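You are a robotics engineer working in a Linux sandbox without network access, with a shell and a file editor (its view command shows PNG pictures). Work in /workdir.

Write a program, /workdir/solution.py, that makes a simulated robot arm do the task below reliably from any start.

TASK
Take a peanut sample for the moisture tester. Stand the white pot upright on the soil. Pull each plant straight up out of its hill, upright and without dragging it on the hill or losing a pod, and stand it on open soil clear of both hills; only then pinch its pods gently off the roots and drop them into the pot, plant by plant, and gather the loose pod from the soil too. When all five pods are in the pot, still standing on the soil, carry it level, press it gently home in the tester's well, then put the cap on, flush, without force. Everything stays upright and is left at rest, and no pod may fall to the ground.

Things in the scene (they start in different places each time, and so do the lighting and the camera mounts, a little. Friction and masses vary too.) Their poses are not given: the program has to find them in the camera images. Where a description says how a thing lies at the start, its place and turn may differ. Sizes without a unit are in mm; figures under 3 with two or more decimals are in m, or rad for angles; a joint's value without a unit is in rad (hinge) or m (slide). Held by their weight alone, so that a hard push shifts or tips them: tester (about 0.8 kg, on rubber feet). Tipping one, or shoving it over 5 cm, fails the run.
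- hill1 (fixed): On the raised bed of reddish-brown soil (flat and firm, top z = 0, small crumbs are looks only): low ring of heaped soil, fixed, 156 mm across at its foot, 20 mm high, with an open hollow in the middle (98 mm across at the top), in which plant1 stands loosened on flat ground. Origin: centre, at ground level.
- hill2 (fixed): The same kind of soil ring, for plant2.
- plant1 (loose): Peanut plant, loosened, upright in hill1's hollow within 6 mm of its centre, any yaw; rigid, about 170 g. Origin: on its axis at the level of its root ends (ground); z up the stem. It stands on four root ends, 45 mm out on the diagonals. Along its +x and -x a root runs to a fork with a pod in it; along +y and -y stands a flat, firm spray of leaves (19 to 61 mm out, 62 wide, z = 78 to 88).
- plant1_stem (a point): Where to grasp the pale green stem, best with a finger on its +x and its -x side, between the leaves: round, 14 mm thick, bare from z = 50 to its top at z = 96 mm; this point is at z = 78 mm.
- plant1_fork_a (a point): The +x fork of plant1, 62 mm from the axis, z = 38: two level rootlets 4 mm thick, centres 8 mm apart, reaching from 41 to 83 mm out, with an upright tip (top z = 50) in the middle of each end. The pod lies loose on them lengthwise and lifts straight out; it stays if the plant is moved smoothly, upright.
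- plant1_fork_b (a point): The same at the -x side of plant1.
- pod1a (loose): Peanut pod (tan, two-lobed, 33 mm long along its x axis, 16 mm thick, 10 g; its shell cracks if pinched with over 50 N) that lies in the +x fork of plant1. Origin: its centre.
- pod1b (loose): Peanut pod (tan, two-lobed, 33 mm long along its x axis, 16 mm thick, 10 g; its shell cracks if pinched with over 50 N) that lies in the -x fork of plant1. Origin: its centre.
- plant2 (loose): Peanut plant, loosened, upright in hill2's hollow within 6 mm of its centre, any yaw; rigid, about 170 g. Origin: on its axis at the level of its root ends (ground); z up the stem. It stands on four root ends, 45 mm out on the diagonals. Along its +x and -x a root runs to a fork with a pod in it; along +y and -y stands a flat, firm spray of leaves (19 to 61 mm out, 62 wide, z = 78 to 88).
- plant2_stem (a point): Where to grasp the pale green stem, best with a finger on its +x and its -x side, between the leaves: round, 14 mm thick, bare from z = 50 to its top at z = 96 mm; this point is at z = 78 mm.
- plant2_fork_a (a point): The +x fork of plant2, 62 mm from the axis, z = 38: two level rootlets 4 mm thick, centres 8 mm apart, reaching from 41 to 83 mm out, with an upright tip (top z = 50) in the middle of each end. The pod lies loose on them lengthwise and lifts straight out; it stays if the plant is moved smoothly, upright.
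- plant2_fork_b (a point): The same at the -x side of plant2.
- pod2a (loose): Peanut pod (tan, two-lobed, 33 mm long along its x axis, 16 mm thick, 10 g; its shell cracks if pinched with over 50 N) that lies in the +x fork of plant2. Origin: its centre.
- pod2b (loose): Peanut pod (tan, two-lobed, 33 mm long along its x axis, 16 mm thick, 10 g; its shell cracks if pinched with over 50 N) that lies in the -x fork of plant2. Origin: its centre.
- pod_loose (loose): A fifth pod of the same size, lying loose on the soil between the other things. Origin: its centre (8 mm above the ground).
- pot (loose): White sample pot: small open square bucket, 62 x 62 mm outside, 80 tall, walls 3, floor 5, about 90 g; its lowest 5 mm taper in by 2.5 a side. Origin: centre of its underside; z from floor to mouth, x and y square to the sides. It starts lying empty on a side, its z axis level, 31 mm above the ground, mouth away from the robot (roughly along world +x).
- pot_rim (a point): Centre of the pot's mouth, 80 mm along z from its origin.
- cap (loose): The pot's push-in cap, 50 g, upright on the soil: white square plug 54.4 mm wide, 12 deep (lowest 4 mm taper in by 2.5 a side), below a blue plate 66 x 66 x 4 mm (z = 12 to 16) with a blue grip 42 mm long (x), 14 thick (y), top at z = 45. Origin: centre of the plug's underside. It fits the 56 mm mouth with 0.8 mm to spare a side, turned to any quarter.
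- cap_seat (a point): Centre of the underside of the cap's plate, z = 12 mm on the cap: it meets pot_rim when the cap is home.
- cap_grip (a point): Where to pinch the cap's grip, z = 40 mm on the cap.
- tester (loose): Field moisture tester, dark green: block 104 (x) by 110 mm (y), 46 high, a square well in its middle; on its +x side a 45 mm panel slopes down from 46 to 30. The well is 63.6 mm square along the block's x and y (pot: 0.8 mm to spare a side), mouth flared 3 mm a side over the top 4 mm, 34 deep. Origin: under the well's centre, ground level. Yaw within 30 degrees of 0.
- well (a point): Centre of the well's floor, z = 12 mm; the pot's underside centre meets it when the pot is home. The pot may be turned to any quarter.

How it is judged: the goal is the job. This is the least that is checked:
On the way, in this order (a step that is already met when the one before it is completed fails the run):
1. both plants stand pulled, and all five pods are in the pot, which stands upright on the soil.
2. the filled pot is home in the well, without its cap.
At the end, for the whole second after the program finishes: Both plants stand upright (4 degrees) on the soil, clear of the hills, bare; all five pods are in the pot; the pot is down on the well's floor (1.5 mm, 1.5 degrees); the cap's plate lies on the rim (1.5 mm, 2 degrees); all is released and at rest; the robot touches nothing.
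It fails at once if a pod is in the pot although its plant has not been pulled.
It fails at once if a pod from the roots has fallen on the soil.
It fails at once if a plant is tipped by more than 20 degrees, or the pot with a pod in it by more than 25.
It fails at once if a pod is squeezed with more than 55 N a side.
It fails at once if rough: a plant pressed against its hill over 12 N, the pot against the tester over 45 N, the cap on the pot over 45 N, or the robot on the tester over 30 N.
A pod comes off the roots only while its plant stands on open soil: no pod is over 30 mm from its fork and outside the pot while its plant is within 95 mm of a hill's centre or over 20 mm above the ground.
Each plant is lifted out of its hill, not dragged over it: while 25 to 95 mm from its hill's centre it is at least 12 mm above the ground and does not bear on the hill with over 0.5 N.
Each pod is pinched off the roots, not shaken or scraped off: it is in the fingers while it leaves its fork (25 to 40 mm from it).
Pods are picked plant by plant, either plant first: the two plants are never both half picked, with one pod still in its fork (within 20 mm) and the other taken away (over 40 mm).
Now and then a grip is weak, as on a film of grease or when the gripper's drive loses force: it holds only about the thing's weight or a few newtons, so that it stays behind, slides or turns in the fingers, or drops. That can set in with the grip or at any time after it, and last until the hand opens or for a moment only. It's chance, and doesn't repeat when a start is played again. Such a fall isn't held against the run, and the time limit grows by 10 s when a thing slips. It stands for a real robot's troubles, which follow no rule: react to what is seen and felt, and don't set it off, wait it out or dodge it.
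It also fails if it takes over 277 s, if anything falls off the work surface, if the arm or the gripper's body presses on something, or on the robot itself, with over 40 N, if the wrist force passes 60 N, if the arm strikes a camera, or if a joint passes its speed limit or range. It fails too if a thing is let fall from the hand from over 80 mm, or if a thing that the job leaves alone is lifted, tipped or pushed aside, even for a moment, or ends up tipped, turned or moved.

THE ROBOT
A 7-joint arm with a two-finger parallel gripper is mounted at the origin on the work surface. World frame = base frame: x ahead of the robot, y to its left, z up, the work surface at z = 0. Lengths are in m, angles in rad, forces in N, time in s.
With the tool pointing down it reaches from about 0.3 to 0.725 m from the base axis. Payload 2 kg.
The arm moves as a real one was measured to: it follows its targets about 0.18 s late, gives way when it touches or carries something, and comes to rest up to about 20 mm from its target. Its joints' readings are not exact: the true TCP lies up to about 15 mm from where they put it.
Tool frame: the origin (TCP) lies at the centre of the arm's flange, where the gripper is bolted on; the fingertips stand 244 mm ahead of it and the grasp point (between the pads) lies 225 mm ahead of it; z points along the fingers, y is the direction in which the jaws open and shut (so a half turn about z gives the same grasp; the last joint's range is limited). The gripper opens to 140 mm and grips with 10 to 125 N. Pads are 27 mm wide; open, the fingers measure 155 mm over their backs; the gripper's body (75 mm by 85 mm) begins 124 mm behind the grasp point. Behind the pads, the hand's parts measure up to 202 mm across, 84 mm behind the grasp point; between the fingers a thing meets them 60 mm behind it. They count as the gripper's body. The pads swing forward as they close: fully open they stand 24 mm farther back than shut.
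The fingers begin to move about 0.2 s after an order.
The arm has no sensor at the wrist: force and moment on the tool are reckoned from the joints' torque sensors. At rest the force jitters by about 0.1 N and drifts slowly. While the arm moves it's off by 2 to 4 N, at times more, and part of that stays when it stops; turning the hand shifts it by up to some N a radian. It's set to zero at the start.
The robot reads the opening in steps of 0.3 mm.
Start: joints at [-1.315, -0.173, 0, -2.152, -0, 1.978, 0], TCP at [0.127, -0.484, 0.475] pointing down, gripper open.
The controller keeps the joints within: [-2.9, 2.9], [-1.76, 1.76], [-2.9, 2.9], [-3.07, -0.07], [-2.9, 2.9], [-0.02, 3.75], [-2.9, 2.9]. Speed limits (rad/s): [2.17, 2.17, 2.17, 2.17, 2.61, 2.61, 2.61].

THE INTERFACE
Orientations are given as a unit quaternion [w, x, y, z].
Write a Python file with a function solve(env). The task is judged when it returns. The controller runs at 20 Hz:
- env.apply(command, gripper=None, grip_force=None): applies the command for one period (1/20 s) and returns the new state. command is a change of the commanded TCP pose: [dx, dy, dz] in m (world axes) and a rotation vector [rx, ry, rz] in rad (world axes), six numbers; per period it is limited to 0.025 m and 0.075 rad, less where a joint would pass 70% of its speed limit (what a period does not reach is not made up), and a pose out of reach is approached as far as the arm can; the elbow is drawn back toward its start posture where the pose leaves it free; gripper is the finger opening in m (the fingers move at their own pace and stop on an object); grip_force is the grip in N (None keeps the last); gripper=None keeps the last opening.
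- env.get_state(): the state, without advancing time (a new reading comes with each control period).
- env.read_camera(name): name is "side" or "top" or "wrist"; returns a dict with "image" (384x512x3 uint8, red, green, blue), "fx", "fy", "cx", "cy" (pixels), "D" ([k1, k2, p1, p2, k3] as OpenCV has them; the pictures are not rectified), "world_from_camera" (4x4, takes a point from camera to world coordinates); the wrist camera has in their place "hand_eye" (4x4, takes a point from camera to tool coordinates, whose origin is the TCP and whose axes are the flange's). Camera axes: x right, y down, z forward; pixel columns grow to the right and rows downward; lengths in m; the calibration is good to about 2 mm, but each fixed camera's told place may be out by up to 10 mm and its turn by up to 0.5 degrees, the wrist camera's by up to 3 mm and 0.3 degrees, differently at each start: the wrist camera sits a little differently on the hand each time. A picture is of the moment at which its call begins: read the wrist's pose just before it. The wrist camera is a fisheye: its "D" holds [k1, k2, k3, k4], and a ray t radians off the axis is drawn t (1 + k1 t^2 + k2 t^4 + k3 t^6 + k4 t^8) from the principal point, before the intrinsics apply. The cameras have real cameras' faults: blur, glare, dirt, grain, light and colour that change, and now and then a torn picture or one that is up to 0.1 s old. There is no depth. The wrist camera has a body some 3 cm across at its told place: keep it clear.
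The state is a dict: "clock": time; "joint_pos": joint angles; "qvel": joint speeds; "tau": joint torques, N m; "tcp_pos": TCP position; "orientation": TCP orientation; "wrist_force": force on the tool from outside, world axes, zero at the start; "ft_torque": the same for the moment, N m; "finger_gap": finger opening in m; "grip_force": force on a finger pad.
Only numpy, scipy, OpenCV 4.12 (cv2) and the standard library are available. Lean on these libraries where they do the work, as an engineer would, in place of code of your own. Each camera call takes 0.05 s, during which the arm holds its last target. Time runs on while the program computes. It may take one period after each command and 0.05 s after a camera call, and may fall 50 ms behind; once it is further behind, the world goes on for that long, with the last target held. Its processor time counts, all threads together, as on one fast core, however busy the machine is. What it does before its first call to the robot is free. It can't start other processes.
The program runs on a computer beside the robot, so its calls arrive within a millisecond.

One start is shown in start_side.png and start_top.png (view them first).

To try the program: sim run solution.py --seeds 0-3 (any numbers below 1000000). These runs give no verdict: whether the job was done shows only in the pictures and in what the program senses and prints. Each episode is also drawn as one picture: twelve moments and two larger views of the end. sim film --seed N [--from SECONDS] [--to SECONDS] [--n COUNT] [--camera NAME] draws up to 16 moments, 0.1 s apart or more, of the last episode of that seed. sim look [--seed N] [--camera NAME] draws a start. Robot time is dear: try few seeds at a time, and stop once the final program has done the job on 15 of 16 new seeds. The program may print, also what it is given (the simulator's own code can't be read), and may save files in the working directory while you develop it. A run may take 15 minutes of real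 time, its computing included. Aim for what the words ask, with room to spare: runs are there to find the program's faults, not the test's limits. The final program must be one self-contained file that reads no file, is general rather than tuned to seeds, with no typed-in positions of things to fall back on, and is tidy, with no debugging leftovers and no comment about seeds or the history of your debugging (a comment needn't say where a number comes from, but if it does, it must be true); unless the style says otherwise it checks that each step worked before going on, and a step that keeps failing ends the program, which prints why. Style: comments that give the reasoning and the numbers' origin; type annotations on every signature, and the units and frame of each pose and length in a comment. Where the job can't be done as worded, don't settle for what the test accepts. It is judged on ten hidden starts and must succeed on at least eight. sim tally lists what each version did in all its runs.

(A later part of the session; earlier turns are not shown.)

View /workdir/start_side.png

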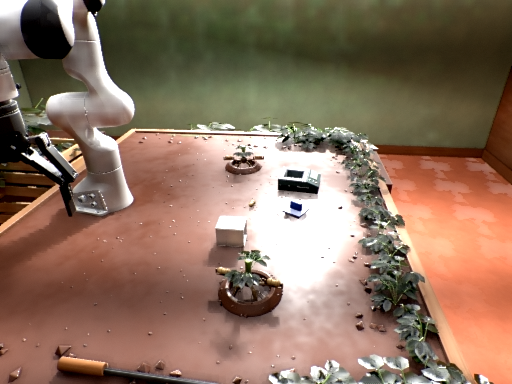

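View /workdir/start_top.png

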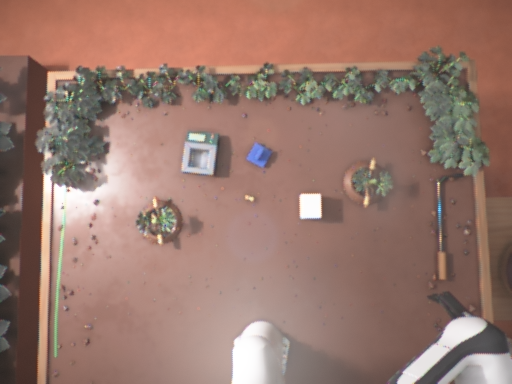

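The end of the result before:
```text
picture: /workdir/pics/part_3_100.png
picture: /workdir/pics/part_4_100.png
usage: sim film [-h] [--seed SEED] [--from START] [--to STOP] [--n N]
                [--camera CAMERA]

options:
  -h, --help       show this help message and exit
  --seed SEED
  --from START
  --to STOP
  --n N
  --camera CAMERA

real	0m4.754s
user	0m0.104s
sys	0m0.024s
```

```bash
cd /workdir && cat > dev/check.py <<'EOF'
import sys,re,subprocess,glob,os,cv2,numpy as np
txt=''.join(open(f).read() for f in sorted(glob.glob('data/final_*.txt'),key=os.path.getmtime)); rows=[]
for s in sys.argv[1:]:
    b=txt.split(f'seed {s}: ran')[-1].split('\nseed ')[0]; t=float(re.search(r'([\d.]+) s: done: put the pot in',b)[1])
    p=subprocess.run(f'sim film --seed {s} --from {t-7:.1f} --to {t-5.5:.1f} --n 2 --camera wrist',shell=True,capture_output=True,text=True).stdout.split()[-1]
    im=cv2.imread(p); w=im.shape[1]//2; h=im.shape[0]
    if im.shape[0]<300: w=300
    a=cv2.resize(im[int(h*.42):int(h*.72),int(w*.39):int(w*.63)],(270,270),interpolation=cv2.INTER_CUBIC)
    e=cv2.imread(max(glob.glob(f'pics/film_*_{s}.png'),key=os.path.getmtime)); side=cv2.resize(e[520:675,950:1160],(366,270),interpolation=cv2.INTER_CUBIC); e=e[675:]
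    r=np.hstack([a,e[60:330,150:450],side,e[70:340,680:1130]]).copy(); cv2.putText(r,s,(5,20),0,.7,(0,255,255),2); rows.append(r); print(im.shape)
cv2.imwrite('m1.png',np.vstack(rows))
EOF
python3 dev/check.py 100 101 102 103; sim run solution.py --seeds 104-107 | tee data/final_b.txt
```

View /workdir/m1.png

```text
(450, 1200, 3)
(450, 1200, 3)
(450, 1200, 3)
(450, 1200, 3)
seed 104: ran (146.64 s, 8.84 s of it while the program computed)
  peaks (forces smoothed over 0.04 s; joint_speed as a share of its limit): {'wrist_N': 12.32, 'joint_speed': 0.54}
  printed:
    34.4 s: done: stand the pot up
    48.6 s: done: pull plant 2
    58.7 s: done: pick pod 1 of plant 2
    68.8 s: done: pick pod 2 of plant 2
    78.8 s: done: gather the loose pod
    92.5 s: done: pull plant 1
    101.8 s: done: pick pod 1 of plant 1
    106.2 s: the grip on the pod is weak; taking hold again
    111.9 s: done: pick pod 2 of plant 1
    127.8 s: done: put the pot in the tester
    145.2 s: done: put the cap on
seed 105: ran (162.47 s, 9.53 s of it while the program computed)
  peaks (forces smoothed over 0.04 s; joint_speed as a share of its limit): {'wrist_N': 12.09, 'joint_speed': 0.61}
  printed:
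    37.3 s: done: stand the pot up
    51.4 s: done: pull plant 2
    61.7 s: done: pick pod 1 of plant 2
    78.7 s: done: pick pod 2 of plant 2
    92.8 s: done: gather the loose pod
    105.8 s: done: pull plant 1
    115.2 s: done: pick pod 1 of plant 1
    127.3 s: done: pick pod 2 of plant 1
    133.3 s: the grip on the pot is weak; taking hold again
    144.2 s: done: put the pot in the tester
    161.0 s: done: put the cap on
seed 106: ran (153.31 s, 8.81 s of it while the program computed)
  peaks (forces smoothed over 0.04 s; joint_speed as a share of its limit): {'wrist_N': 12.77, 'joint_speed': 0.53}
  printed:
    43.6 s: done: stand the pot up
    57.9 s: done: pull plant 2
    67.6 s: done: pick pod 1 of plant 2
    77.1 s: done: pick pod 2 of plant 2
    87.0 s: done: gather the loose pod
    101.0 s: done: pull plant 1
    110.4 s: done: pick pod 1 of plant 1
    119.3 s: done: pick pod 2 of plant 1
    135.0 s: done: put the pot in the tester
    151.9 s: done: put the cap on
seed 107: ran (156.65 s, 9.2 s of it while the program computed)
  peaks (forces smoothed over 0.04 s; joint_speed as a share of its limit): {'wrist_N': 12.12, 'joint_speed': 0.61}
  printed:
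    38.4 s: done: stand the pot up
    53.4 s: done: pull plant 2
    63.5 s: done: pick pod 1 of plant 2
    68.8 s: the grip on the pod is weak; taking hold again
    75.6 s: done: pick pod 2 of plant 2
    81.1 s: the grip on the loose pod is weak; taking hold again
    87.2 s: done: gather the loose pod
    101.7 s: done: pull plant 1
    111.8 s: done: pick pod 1 of plant 1
    124.2 s: done: pick pod 2 of plant 1
    139.5 s: done: put the pot in the tester
    155.2 s: done: put the cap on
seed 104 drawn, picture: /workdir/pics/film_33_104.png
seed 105 drawn, picture: /workdir/pics/film_33_105.png
seed 106 drawn, picture: /workdir/pics/film_33_106.png
seed 107 drawn, picture: /workdir/pics/film_33_107.png
4 run
```

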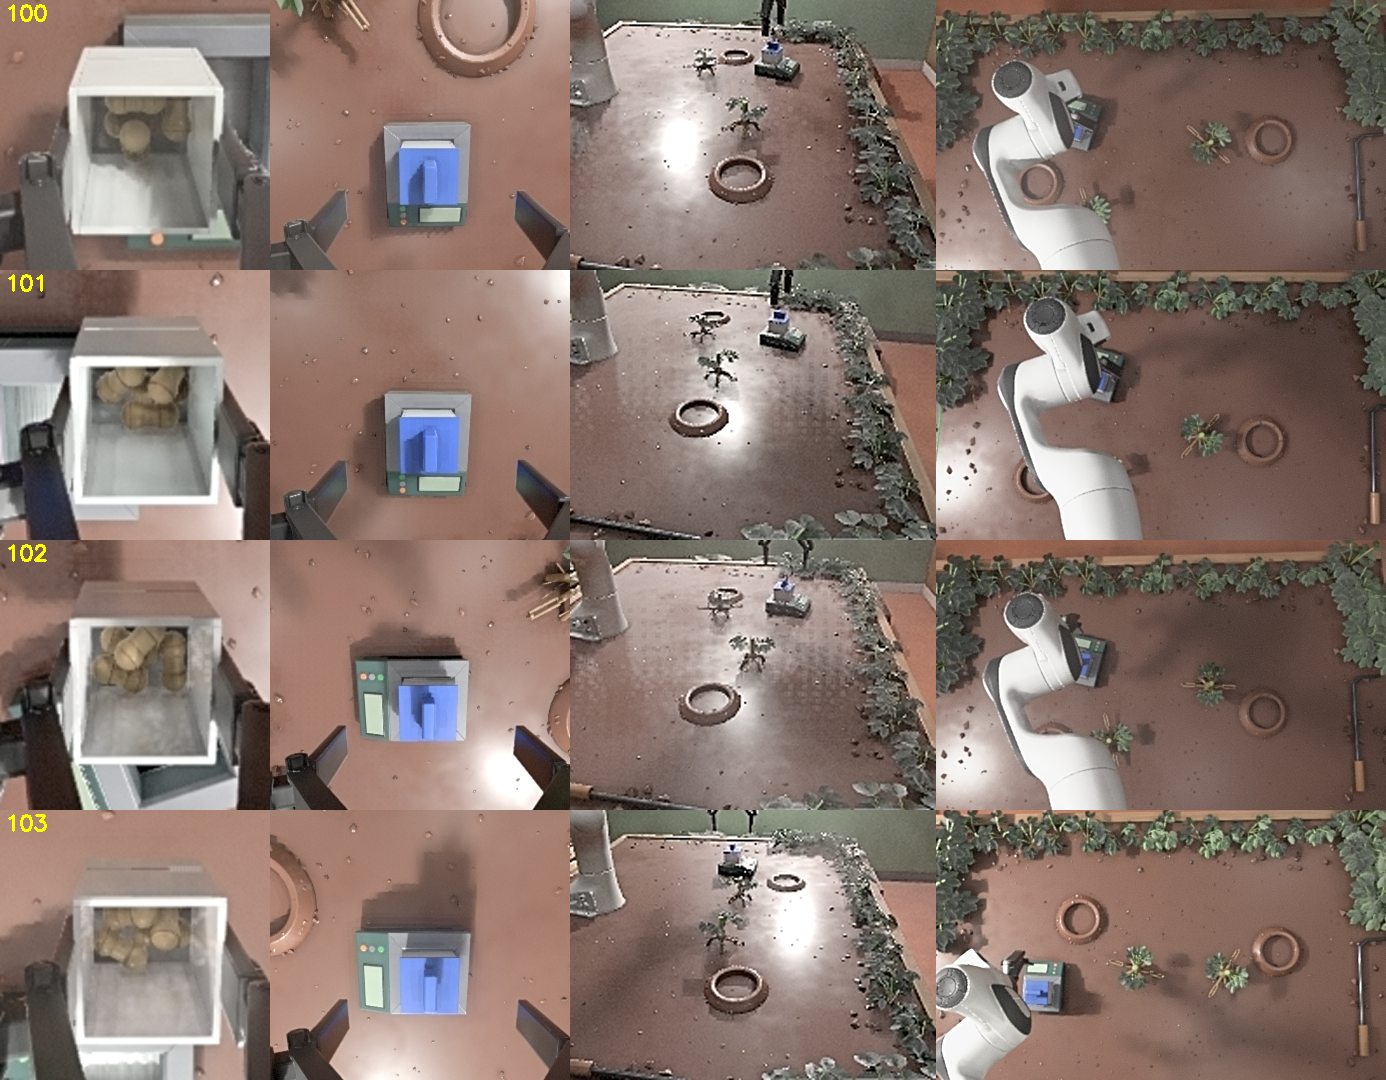

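```bash
cd /workdir && python3 dev/check.py 104 105 106 107 >/dev/null; sim run solution.py --seeds 108-111 | tee data/final_c.txt
```

View /workdir/m1.png

```text
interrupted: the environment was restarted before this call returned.
```

```text
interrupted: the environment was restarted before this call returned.
```

Call bash:
```json
{"restart": true}
```

```bash
cd /workdir; ls -l solution.py m1.png data/final_*; cat data/final_c.txt; timeout 30 sim tally | tail -12; ls -t pics | head; python3 -c "import solution; print('imports ok')"; grep -nE "seed|INJECT|pickle|open\(|TODO|debug" solution.py; grep -n "print(" solution.py; pgrep -af "sim run"
```

```text
-rw-r--r-- 1 agent agent    2629 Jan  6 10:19 data/final_a.txt
-rw-r--r-- 1 agent agent    2752 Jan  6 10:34 data/final_b.txt
-rw-r--r-- 1 agent agent       0 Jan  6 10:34 data/final_c.txt
-rw-r--r-- 1 agent agent 2491574 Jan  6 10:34 m1.png
-rw-r--r-- 1 agent agent   86036 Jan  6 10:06 solution.py
version 7, dev/cur.py: 3 runs, on seeds 0-2; peak wrist force 12 N, highest fall 35 mm
version 8, dev/cur.py: 4 runs, on seeds 0,12,29,34; peak wrist force 13 N, highest fall 29 mm
version 9, dev/cur_3.py: 1 runs, on seeds 3; peak wrist force 7 N, highest fall 42 mm
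version 10, dev/cur_5.py: 1 runs, on seeds 5; peak wrist force 12 N, highest fall 79 mm
version 11, dev/cur_4.py: 1 runs, on seeds 4; peak wrist force 17 N, highest fall 90 mm
version 12, dev/cur_3.py: 1 runs, on seeds 3; peak wrist force 12 N, highest fall 37 mm
version 13, dev/cur_6.py: 1 runs, on seeds 6; peak wrist force 13 N, highest fall 35 mm
version 14, dev/cur_4.py: 1 runs, on seeds 4; peak wrist force 12 N, highest fall 82 mm
version 15, dev/cur_4.py: 1 runs, on seeds 4; peak wrist force 12 N, highest fall 29 mm
version 16, dev/cur_7.py: 1 runs, on seeds 7; peak wrist force 13 N, highest fall 36 mm
version 17, dev/e9.py: 1 runs, on seeds 7; peak wrist force 0 N, highest fall 0 mm
version 18, solution.py as it stands: 12 runs, on seeds 100-111; peak wrist force 13 N, highest fall 36 mm
part_12_107.png
part_11_106.png
part_10_105.png
part_9_104.png
film_33_107.png
film_33_106.png
film_33_105.png
film_33_104.png
part_8_103.png
part_7_102.png
imports ok
989:        print(f"{self.arm.state['clock']:.1f} s: {news}")
1644:        print(f"Stopped: {failure}")
```

```bash
cd /workdir && for s in 108 109 110 111; do timeout 20 sim film --seed $s --from 100 --n 8 --camera top 2>&1 | tail -1; done
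```

View /workdir/m1.png

```text
picture: /workdir/pics/part_13_108.png
picture: /workdir/pics/part_14_109.png
picture: /workdir/pics/part_15_110.png
picture: /workdir/pics/part_16_111.png
```

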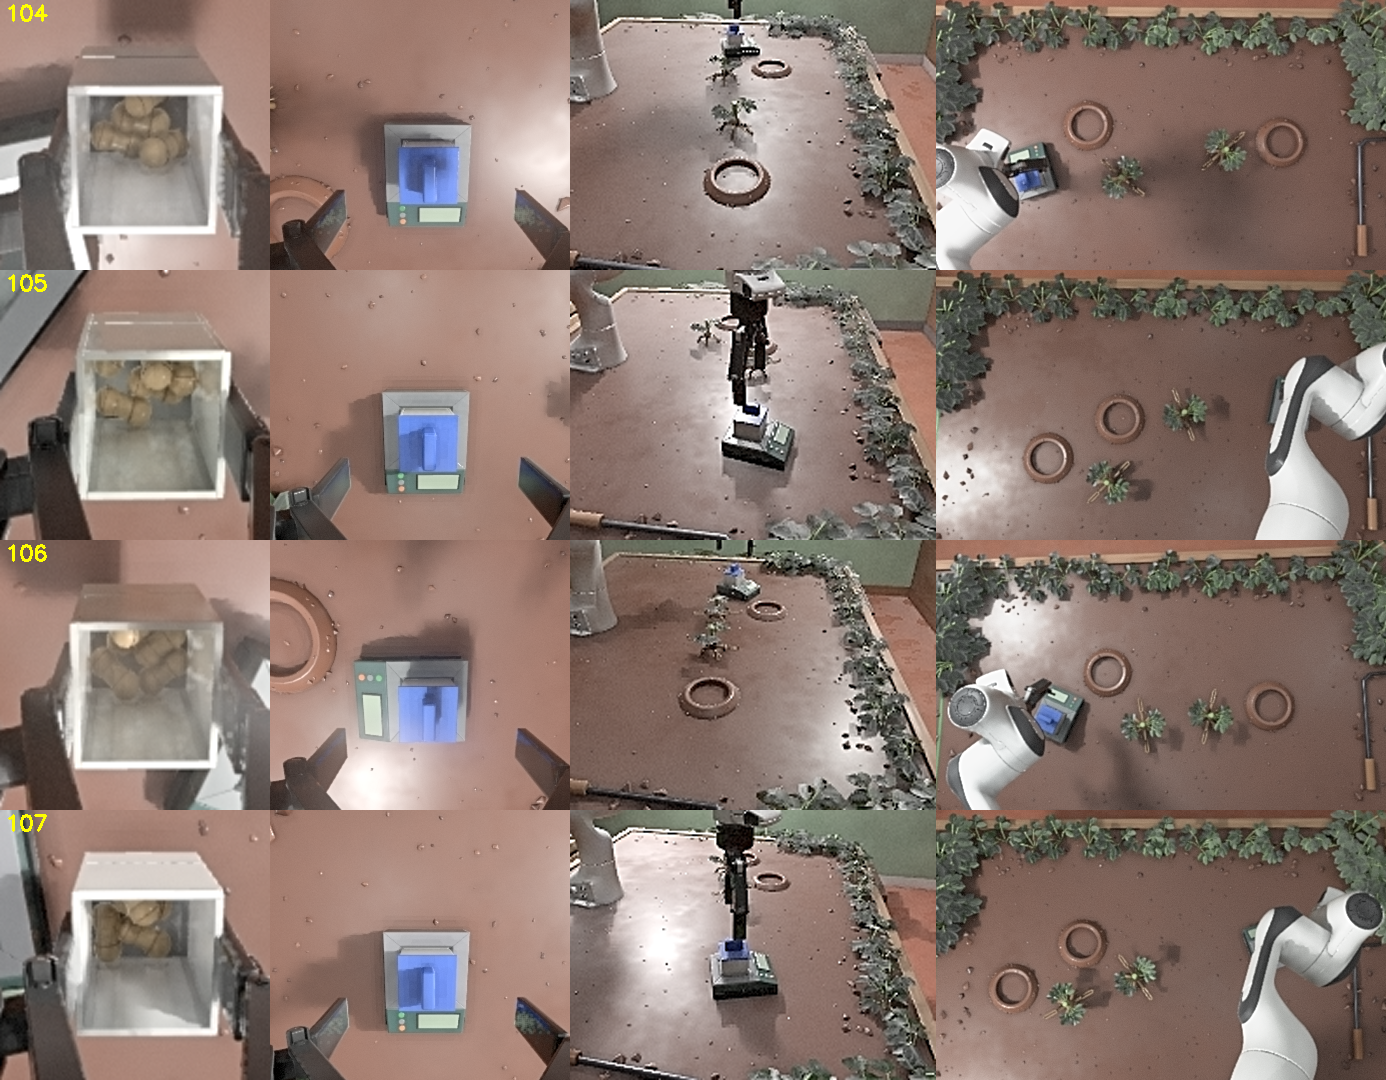

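```bash
cd /workdir && python3 - <<'EOF'
import subprocess,cv2,numpy as np
rows=[]
for i,s in enumerate((108,109,110,111)):
    top=cv2.imread(f'pics/part_{13+i}_{s}.png')
    p=subprocess.run(f'timeout 25 sim film --seed {s} --from 115 --n 8 --camera wrist',shell=True,capture_output=True,text=True).stdout.split()[-1]
    w=cv2.imread(p); h,ww=top.shape[0]//2,top.shape[1]//4
    r=np.hstack([w,cv2.resize(top[h:,3*ww:],(600,w.shape[0]),interpolation=cv2.INTER_CUBIC)]); cv2.putText(r,str(s),(1210,60),0,.9,(0,255,255),2); rows.append(r)
cv2.imwrite('m0.png',np.vstack(rows[:2])); cv2.imwrite('m2.png',np.vstack(rows[2:]))
EOF
```

View /workdir/m0.png

View /workdir/m2.png

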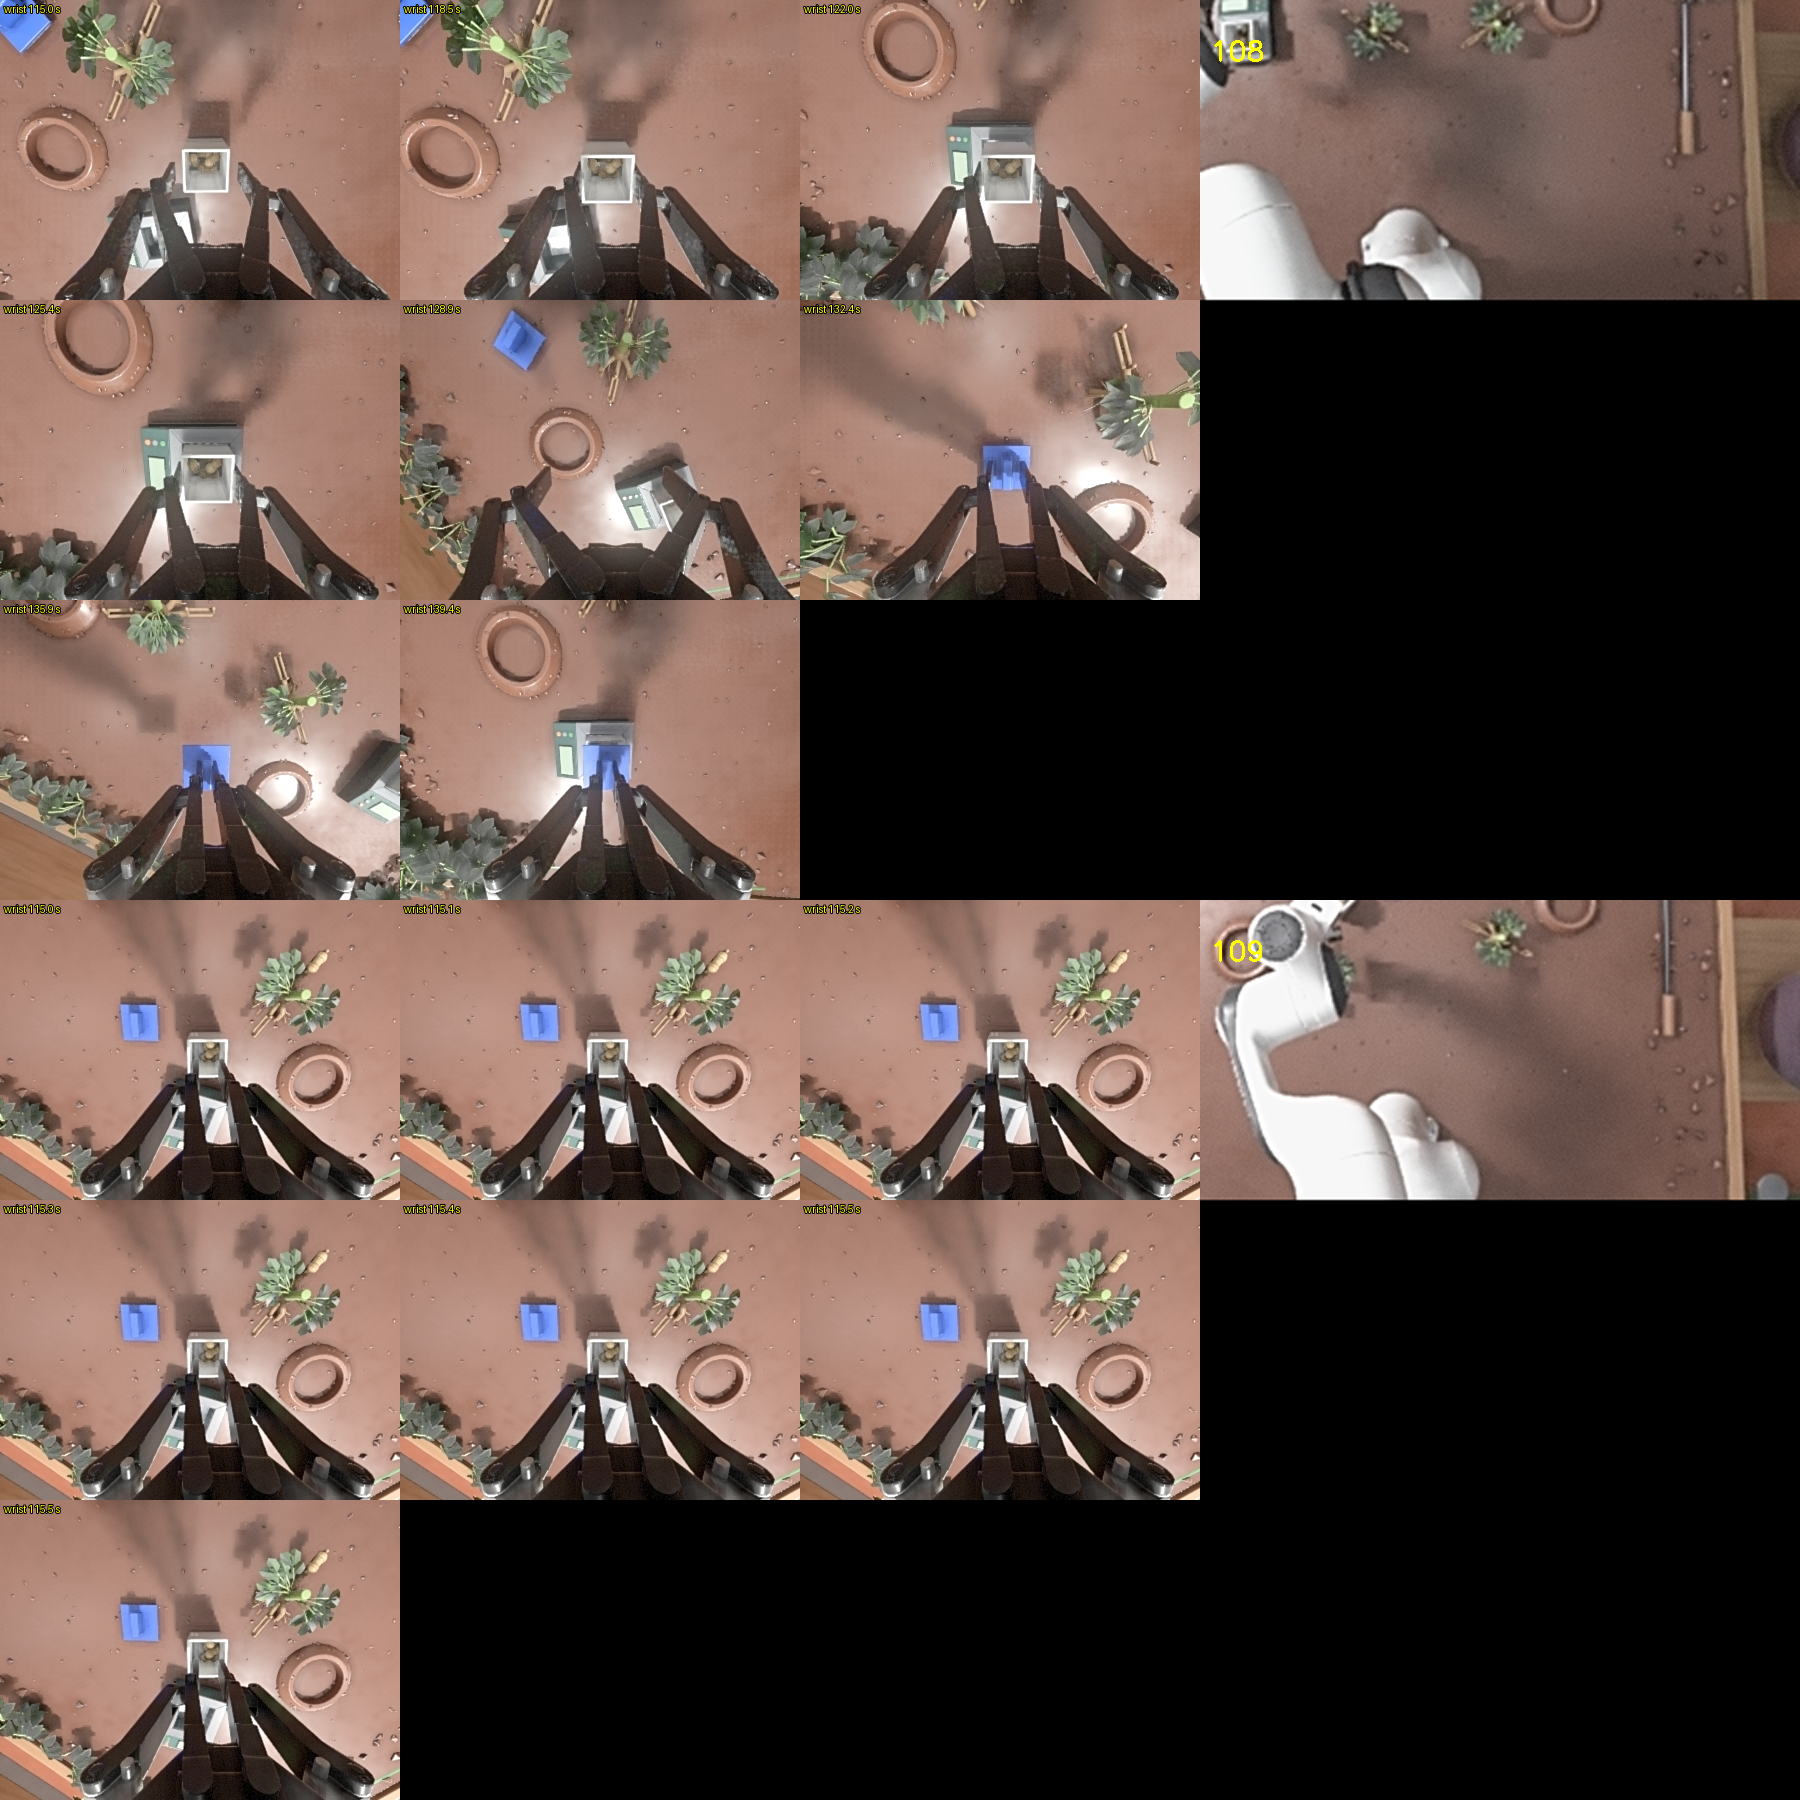

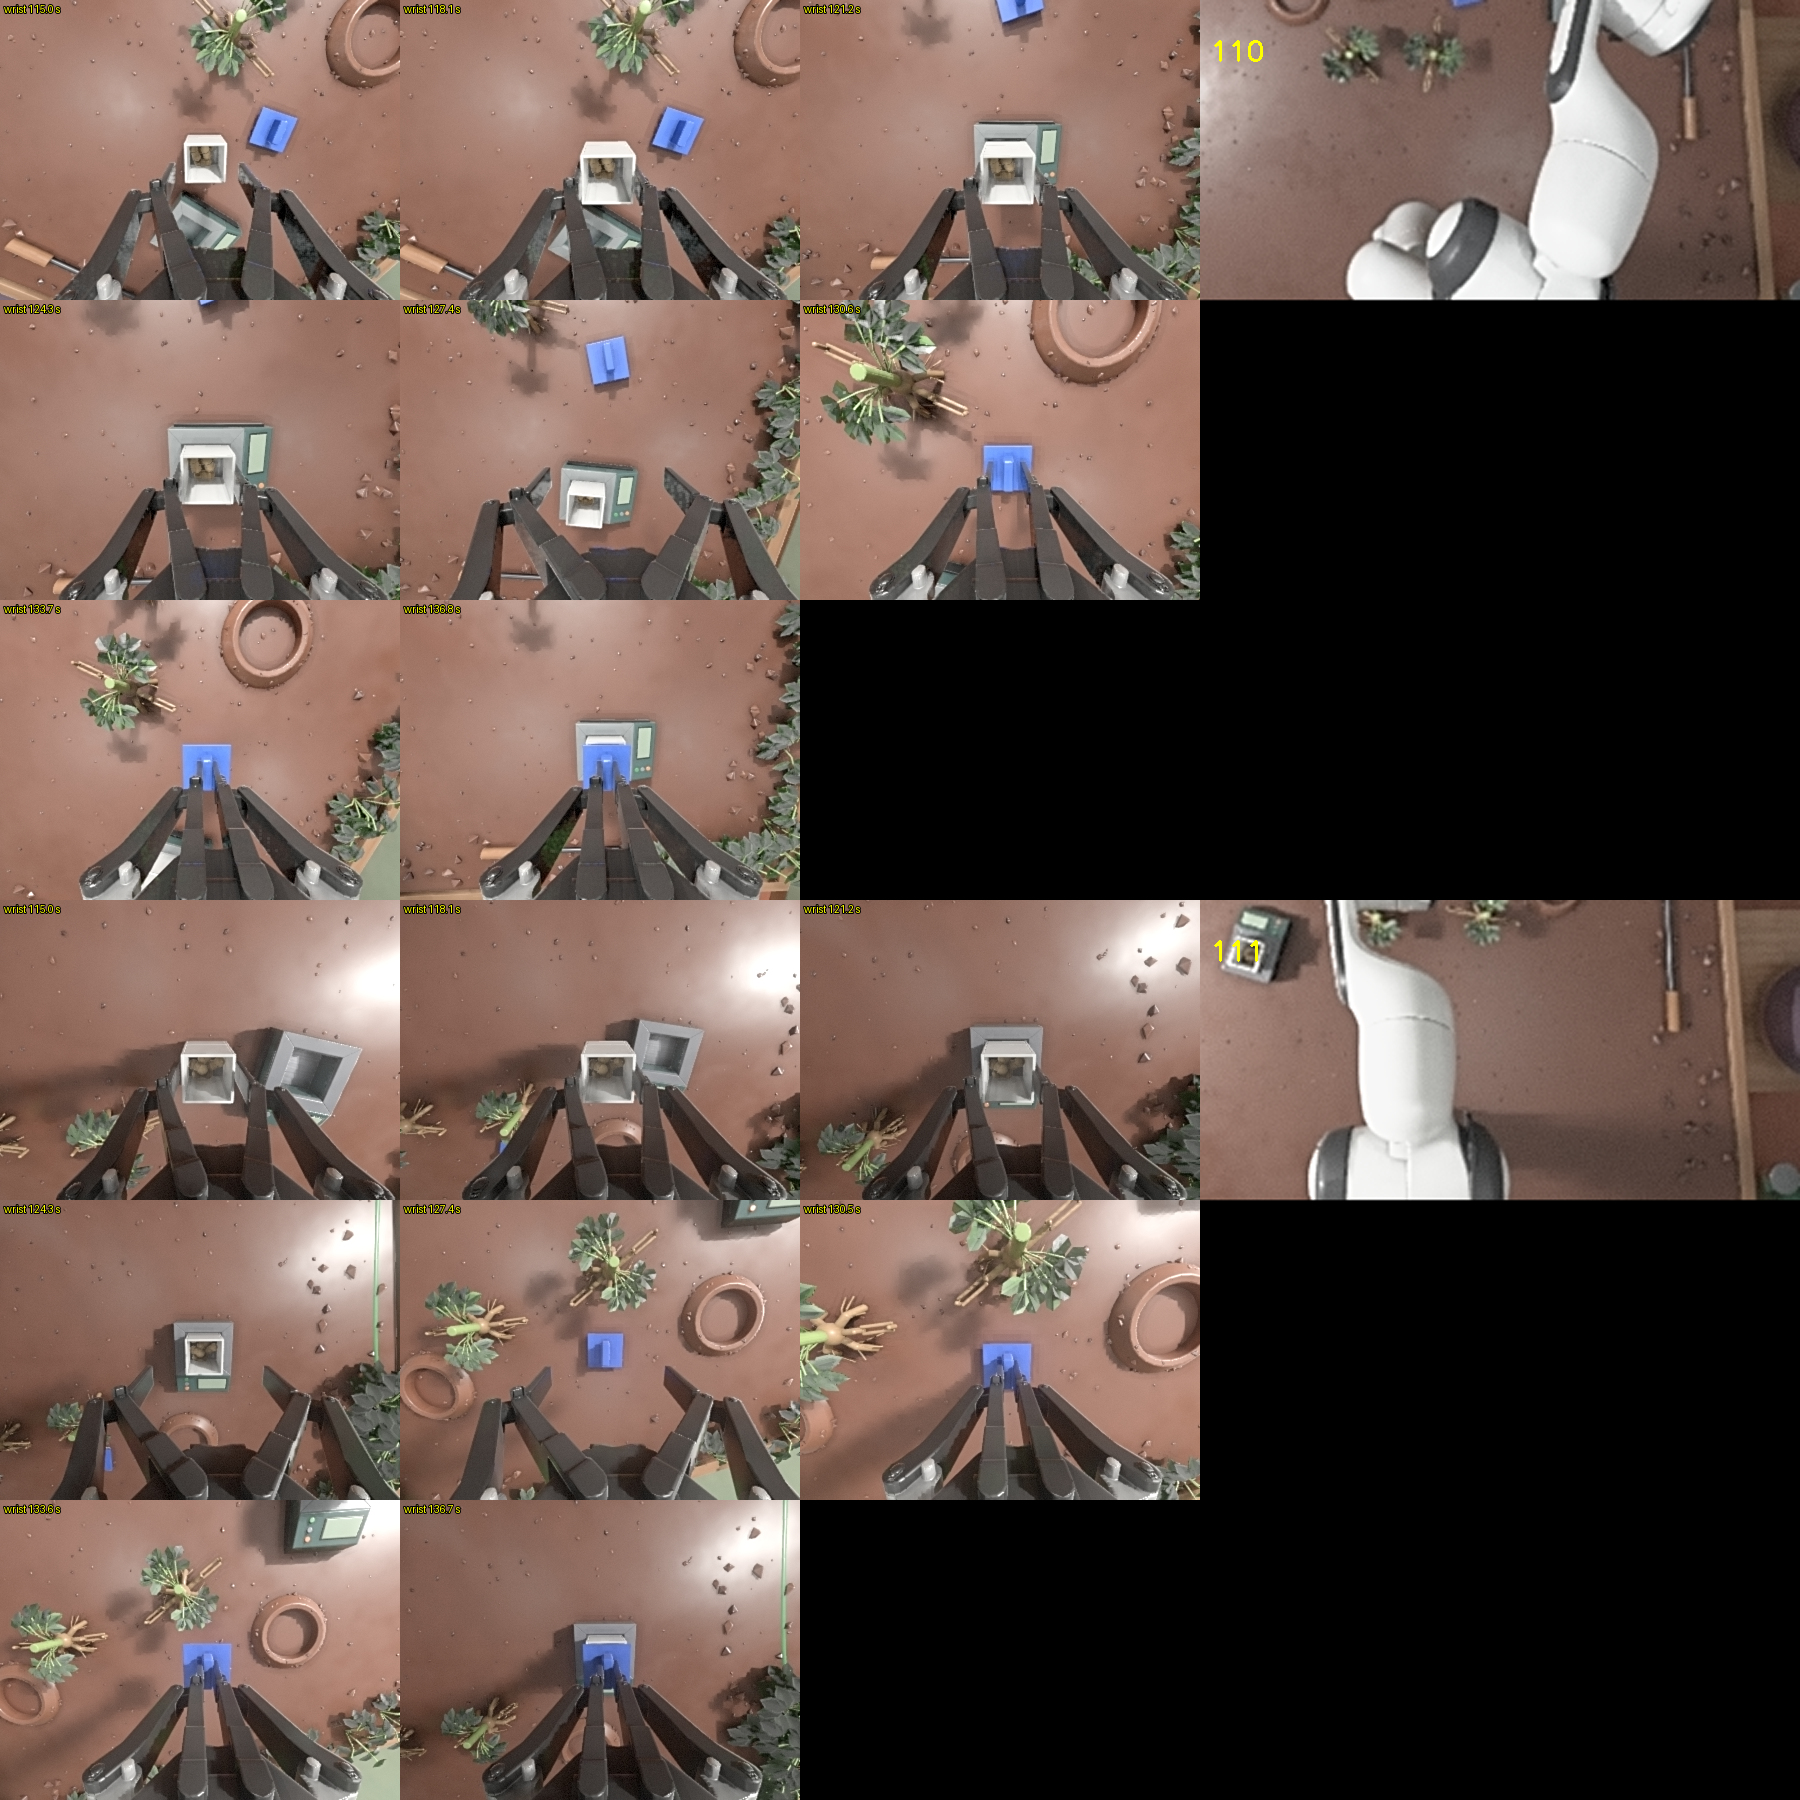

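```bash
cd /workdir && p=$(timeout 40 sim film --seed 109 --from 98 --n 16 --camera wrist | awk '{print $NF}'); cp $p m0.png; timeout 20 sim tally | tail -2
```

View /workdir/m0.png

```text
version 17, dev/e9.py: 1 runs, on seeds 7; peak wrist force 0 N, highest fall 0 mm
version 18, solution.py as it stands: 12 runs, on seeds 100-111; peak wrist force 13 N, highest fall 36 mm
```

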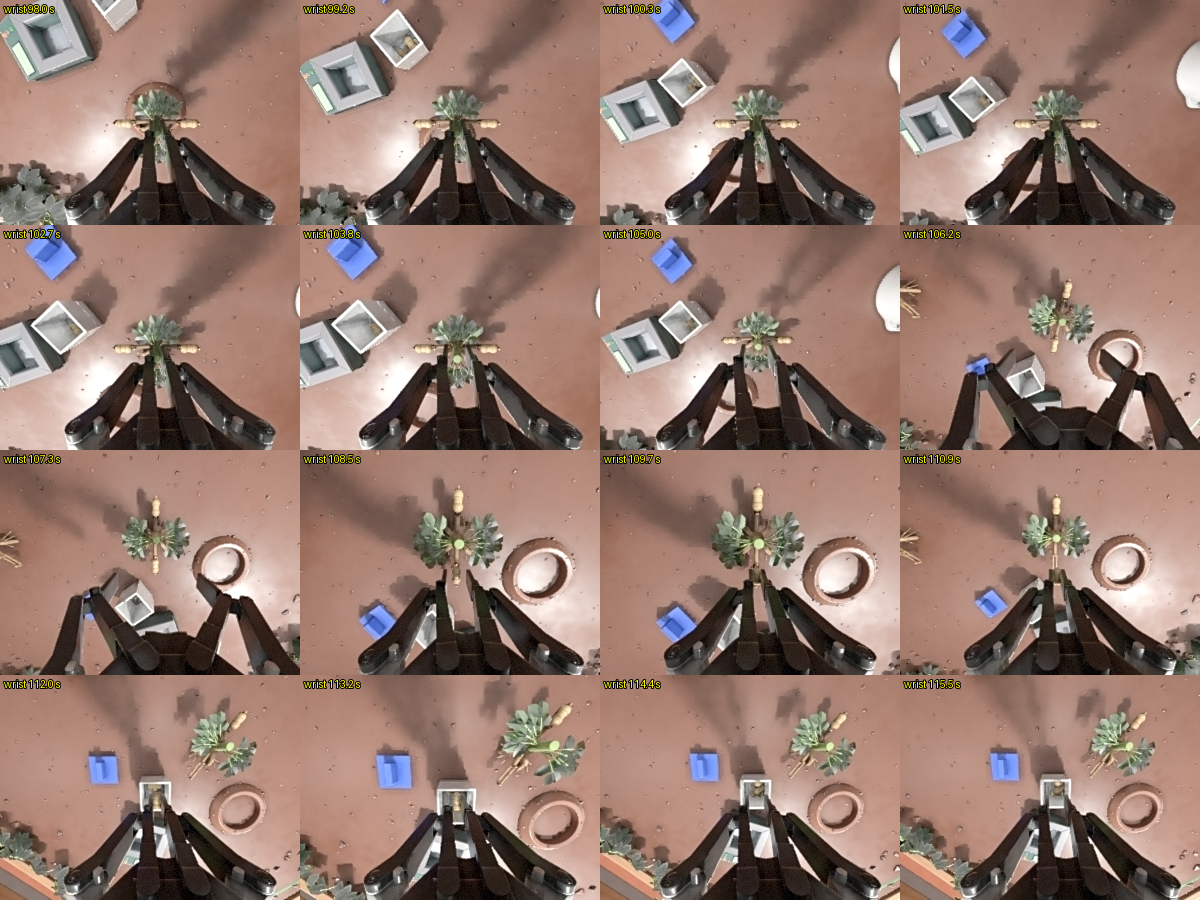

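```bash
cd /workdir && OMP_NUM_THREADS=1 timeout 60 python3 - <<'EOF'
from solution import *
for r in (0.29,0.30,0.31,0.32,0.33,0.34,0.35,0.36,0.68,0.69):
    print(r,[''.join('1' if reachable(down((r*np.cos(b),r*np.sin(b),0.058),b+y)) else '0' for y in (0,.4,-.4,np.pi-.4,np.pi,np.pi+.4,1.57,-1.57)) for b in (0,0.5)])
EOF
p=$(timeout 30 sim film --seed 109 --from 114.3 --to 115.5 --n 2 --camera top | awk '{print $NF}'); cp $p m0.png
```

View /workdir/m0.png

```text
0.29 ['00000000', '00000000']
0.3 ['00000000', '00000000']
0.31 ['00000000', '00000000']
0.32 ['00000000', '00000000']
0.33 ['11110111', '11110111']
0.34 ['11110111', '11110111']
0.35 ['11110111', '11110111']
0.36 ['11110111', '11110111']
0.68 ['11110111', '11110111']
0.69 ['11110111', '11110111']
```

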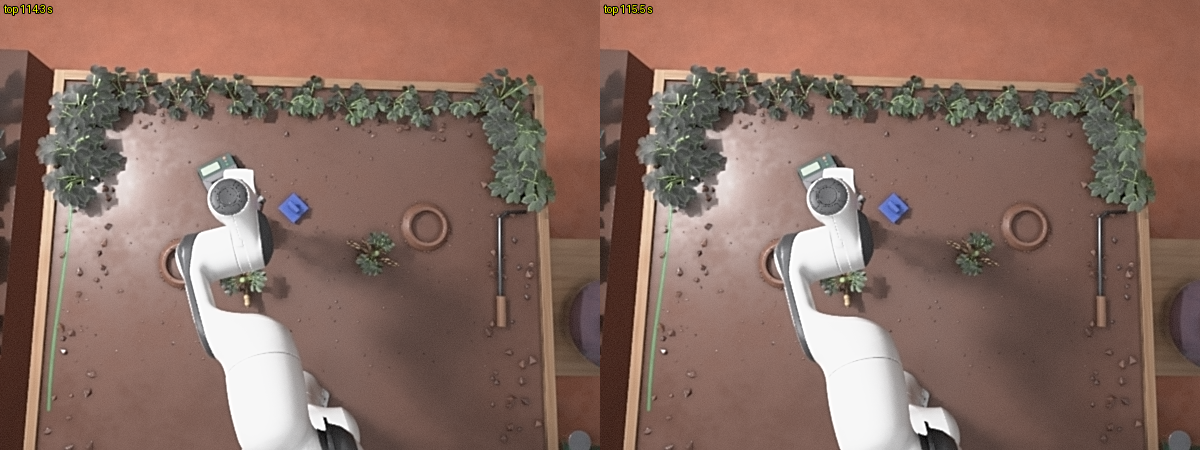

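```bash
cd /workdir && cp solution.py dev/sol_v18.py && python3 - <<'EOF'
import sys; sys.path.insert(0,'dev')
from ed import Ed
e=Ed()
e.rep('''  # its forks reach 85 mm
''','''  # its forks reach 85 mm
        for fork in FORKS:  # within 0.33 m of the base the arm has no room in its joints to pinch a pod
            spots = spots[norm(spots[:, :2] + (plant.place[:3, :3] @ fork[:3, 3])[:2], axis=1) > 0.34]
''')
e.save()
EOF
python3 -c "import solution" && (nohup timeout 740 sim run solution.py --seeds 109 > data/final_d.txt 2>&1 &) ; cat dev/t_layout.py | head -40; OMP_NUM_THREADS=1 timeout 100 python3 dev/t_layout.py 2>&1 | tail -45 | cut -c1-170
```

```text
import sys,time,pickle; sys.path[:0]=['.','dev']
from solution import *; from mos import *
np.set_printoptions(precision=2,suppress=True,linewidth=150); cv2.setNumThreads(1)
top=pickle.load(open('data/e1_0.pkl','rb'))['top']; K=intrinsics(top); ims=[]
for s in range(40):
    im=cv2.undistort(cv2.imread(f'looks/top_{s}.png')[...,::-1].copy(),K,top['D']); v=View(im.astype(np.float32),K,top['world_from_camera'],np.ones((384,512),np.uint8))
    t0=time.time(); r=rough_layout(v); t1=time.time()
    j=Job.__new__(Job); P=search([v],lying_pot_shape,turns(r['pot'],1.),.012,.003,1.)[0].place
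    j.pot=Thing('pot',lying_pot_shape,LYING_POT_BLOCKS,P); j.cap=Thing('cap',0,CAP_BLOCKS,r['cap']); j.tester=Thing('t',0,TESTER_BLOCKS,r['tester'])
    j.plants=[Thing(n,0,PLANT_BLOCKS,search([v],plant_shape,turns(r[n],1.57),.012,.003,1.)[0].place) for n in('plant 1','plant 2')]; j.hills=[Thing('h',0,HILL_BLOCKS,p.place) for p in j.plants]
    j.things=[j.pot,j.cap,j.tester]+j.plants+j.hills; t=cv2.GaussianBlur(v.image@np.float32(TAN),(0,0),1.5)-cv2.GaussianBlur(v.image@np.float32(TAN),(0,0),4); W=v.ground(np.stack(np.meshgrid(np.arange(512.),np.arange(384.)),-1),.008); t*=(clearance(W,j.things)>.025)&(abs(W[...,1])<.2)&(abs(W[...,0]-.5)<.12); j.things.insert(0,Thing("pod",pod_shape,POD_BLOCKS,pose(v.ground(peaks(t,1,1)[0],.008))))
    def dr(t,c):
        for h in t.corners(): cv2.polylines(im,[v.project(h[4:]).round().astype(np.int32)],True,c)
    for t in j.things[:6]: dr(t,(255,255,0))
    t2=time.time(); plan=j.plan_standing(); msg=''; room=hand_room(P@LYING_GRIP.hands[0],.08,j.others(j.pot))
    if plan is None:
        msg='SHIFT'; j.pot.place=j.staging() if hasattr(j,'staging') else pose((.42,0,0)); dr(j.pot,(255,0,0)); plan=j.plan_standing()
    t3=time.time()
    if plan is None: print(s,'NO PLAN'); ims.append(im[100:330,70:450]); continue
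    j.pot.place=plan[1]; j.pot.blocks=POT_BLOCKS; dr(j.pot,(0,0,255)); hs=[]
    for p in sorted(j.plants,key=lambda p:-apart(p.place,j.pot.place)):
        p0=p.place; pl=j.plan_plant(p,(.038,.062,.112)); h=pl[2,3]; pl=upright(pl); a=v.project(p.place[:3,3]); p.place=pl; dr(p,(0,255,0)); hs.append((float(h),round(apart(pl,p0),2))); j.things=[t for t in j.things if t.name!="pod"]; cv2.line(im,tuple(a.astype(int)),tuple(v.project(pl[:3,3]).astype(int)),(0,255,0))
    print(s,msg,'room %.3f lean %.2f turn %.2f'%(room,tilt_of(plan[0]),yaw_of(plan[1])-bearing(plan[1])),hs,'cpu %.2f %.2f %.2f'%(t1-t0,t3-t2,time.time()-t3))
    ims.append(im[100:330,70:450])
mosaic(ims,'m0.png',5,list(range(40)))
0  room 0.077 lean 0.62 turn 1.00 [(0.038, 0.19), (0.038, 0.19)] cpu 0.87 0.12 0.03
1  room 0.076 lean 0.62 turn 1.00 [(0.038, 0.19), (0.038, 0.19)] cpu 0.77 0.12 0.03
2  room 0.080 lean 0.62 turn 1.00 [(0.038, 0.19), (0.038, 0.19)] cpu 0.74 0.10 0.02
3  room 0.072 lean 0.62 turn 1.00 [(0.038, 0.19), (0.038, 0.19)] cpu 0.68 0.12 0.03
4  room 0.110 lean 0.62 turn -0.50 [(0.038, 0.2), (0.038, 0.19)] cpu 0.75 0.11 0.03
5  room 0.105 lean 0.62 turn 1.00 [(0.038, 0.19), (0.038, 0.19)] cpu 0.77 0.10 0.02
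6  room 0.065 lean 0.62 turn 1.00 [(0.038, 0.19), (0.038, 0.19)] cpu 0.70 0.07 0.01
7  room 0.050 lean 0.62 turn 1.00 [(0.038, 0.19), (0.038, 0.19)] cpu 0.42 0.11 0.01
8  room 0.072 lean 0.78 turn 1.00 [(0.038, 0.19), (0.038, 0.19)] cpu 0.59 0.09 0.03
9  room 0.030 lean 0.62 turn -0.50 [(0.038, 0.2), (0.038, 0.2)] cpu 0.69 0.07 0.02
10 SHIFT room 0.066 lean 0.62 turn 0.50 [(0.038, 0.2), (0.038, 0.23)] cpu 0.70 0.17 0.03
11  room 0.086 lean 0.62 turn 1.00 [(0.038, 0.19), (0.038, 0.2)] cpu 0.69 0.12 0.02
12 SHIFT room 0.007 lean 0.62 turn 1.00 [(0.038, 0.2), (0.038, 0.19)] cpu 0.73 0.20 0.02
13  room 0.100 lean 0.62 turn 1.00 [(0.038, 0.19), (0.038, 0.2)] cpu 0.73 0.15 0.03
14  room 0.058 lean 0.62 turn 0.50 [(0.038, 0.19), (0.038, 0.19)] cpu 0.74 0.08 0.02
15 SHIFT room 0.086 lean 0.62 turn 0.50 [(0.038, 0.19), (0.038, 0.26)] cpu 0.71 0.12 0.02
16  room 0.083 lean 0.62 turn 1.00 [(0.038, 0.19), (0.038, 0.2)] cpu 0.70 0.12 0.02
17 SHIFT room 0.094 lean 0.62 turn -0.50 [(0.038, 0.2), (0.038, 0.27)] cpu 0.64 0.17 0.02
18 SHIFT room 0.046 lean 0.62 turn 1.00 [(0.038, 0.19), (0.038, 0.19)] cpu 0.74 0.18 0.02
19 SHIFT room 0.019 lean 0.62 turn 0.50 [(0.038, 0.2), (0.062, 0.36)] cpu 0.74 0.13 0.76
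20 SHIFT room 0.036 lean 0.62 turn 1.00 [(0.038, 0.19), (0.038, 0.19)] cpu 0.74 0.14 0.03
21  room 0.017 lean 0.78 turn 1.00 [(0.038, 0.19), (0.038, 0.19)] cpu 0.68 0.08 0.02
22  room 0.077 lean 0.62 turn 0.50 [(0.038, 0.2), (0.038, 0.28)] cpu 0.72 0.06 0.04
23 SHIFT room 0.059 lean 0.62 turn 1.00 [(0.038, 0.19), (0.038, 0.2)] cpu 0.45 0.19 0.02
24 SHIFT room 0.091 lean 0.62 turn 1.00 [(0.038, 0.19), (0.038, 0.19)] cpu 0.63 0.17 0.02
25  room 0.099 lean 0.62 turn 0.50 [(0.038, 0.2), (0.038, 0.43)] cpu 0.70 0.11 0.40
26 SHIFT room 0.090 lean 0.62 turn 0.50 [(0.038, 0.2), (0.038, 0.33)] cpu 0.70 0.17 0.04
27 SHIFT room 0.058 lean 0.62 turn 1.00 [(0.038, 0.19), (0.038, 0.19)] cpu 0.72 0.19 0.02
28  room 0.044 lean 0.62 turn 1.00 [(0.038, 0.2), (0.038, 0.19)] cpu 0.69 0.11 0.03
29 SHIFT room 0.088 lean 0.62 turn 1.00 [(0.038, 0.19), (0.038, 0.2)] cpu 0.71 0.17 0.03
30  room 0.044 lean 0.62 turn 0.50 [(0.038, 0.2), (0.038, 0.27)] cpu 0.70 0.09 0.02
31  room 0.064 lean 0.62 turn 1.00 [(0.038, 0.19), (0.038, 0.26)] cpu 0.71 0.11 0.02
32 SHIFT room 0.067 lean 0.62 turn 1.00 [(0.038, 0.19), (0.038, 0.19)] cpu 0.74 0.22 0.03
33  room 0.101 lean 0.62 turn 0.50 [(0.038, 0.19), (0.038, 0.19)] cpu 0.77 0.07 0.02
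34 SHIFT room 0.000 lean 0.78 turn 0.50 [(0.038, 0.2), (0.038, 0.2)] cpu 0.68 0.11 0.02
35  room 0.062 lean 0.62 turn 1.00 [(0.038, 0.19), (0.038, 0.21)] cpu 0.76 0.14 0.03
36  room 0.034 lean 0.62 turn 1.00 [(0.038, 0.19), (0.038, 0.19)] cpu 0.71 0.11 0.03
37  room 0.091 lean 0.62 turn 1.00 [(0.038, 0.19), (0.038, 0.2)] cpu 0.73 0.08 0.03
38 SHIFT room 0.044 lean 0.62 turn 0.50 [(0.038, 0.19), (0.038, 0.21)] cpu 0.68 0.08 0.01
39  room 0.113 lean 0.62 turn 1.00 [(0.038, 0.19), (0.038, 0.22)] cpu 0.44 0.09 0.02
```

```bash
cd /workdir && for i in $(seq 130); do pgrep -f "sim run" >/dev/null || break; sleep 5; done; cat data/final_d.txt; ls -t pics | head -2; diff dev/sol_v18.py solution.py
```

```text
part_22_109.png
part_21_109.png
1417a1418,1419
>         for fork in FORKS:  # within 0.33 m of the base the arm has no room in its joints to pinch a pod
>             spots = spots[norm(spots[:, :2] + (plant.place[:3, :3] @ fork[:3, 3])[:2], axis=1) > 0.34]
```

```bash
cd /workdir && sleep 8; p=$(timeout 25 sim film --seed 109 --from 108 --n 12 --camera wrist | awk '{print $NF}'); cp $p m0.png; timeout 10 sim tally | tail -2
```

View /workdir/m0.png

```text
version 18, solution.py: 12 runs, on seeds 100-111; peak wrist force 13 N, highest fall 36 mm
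version 19, solution.py as it stands: 1 runs, on seeds 109; peak wrist force 12 N, highest fall 36 mm
```

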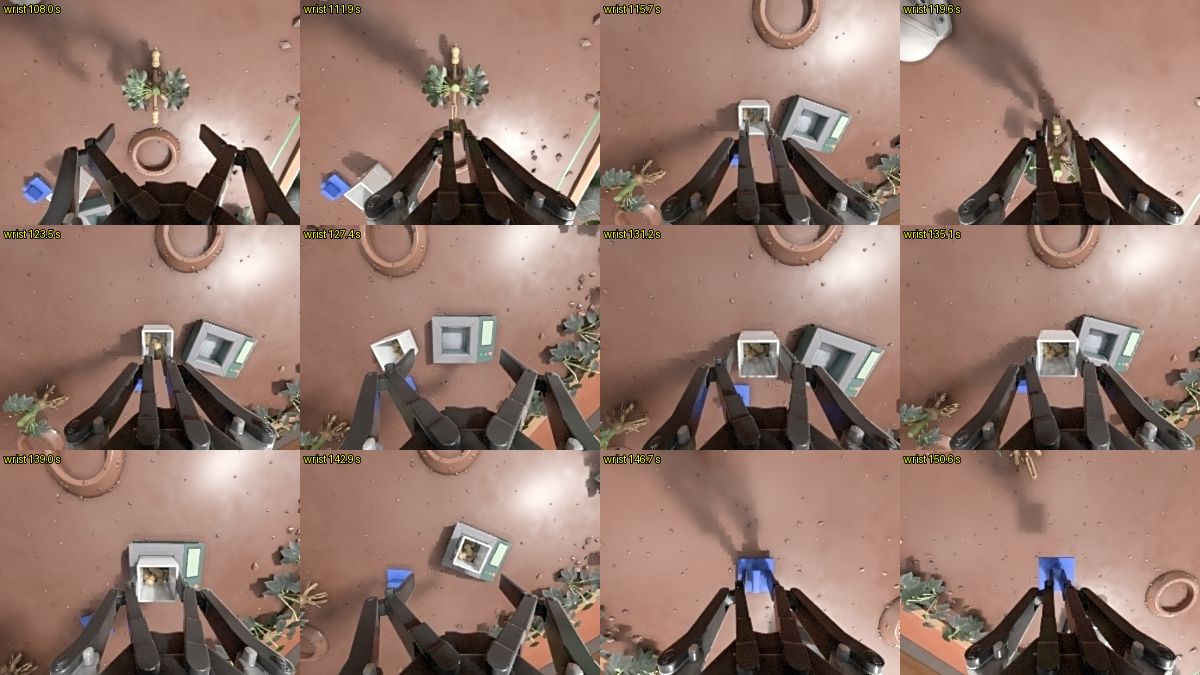

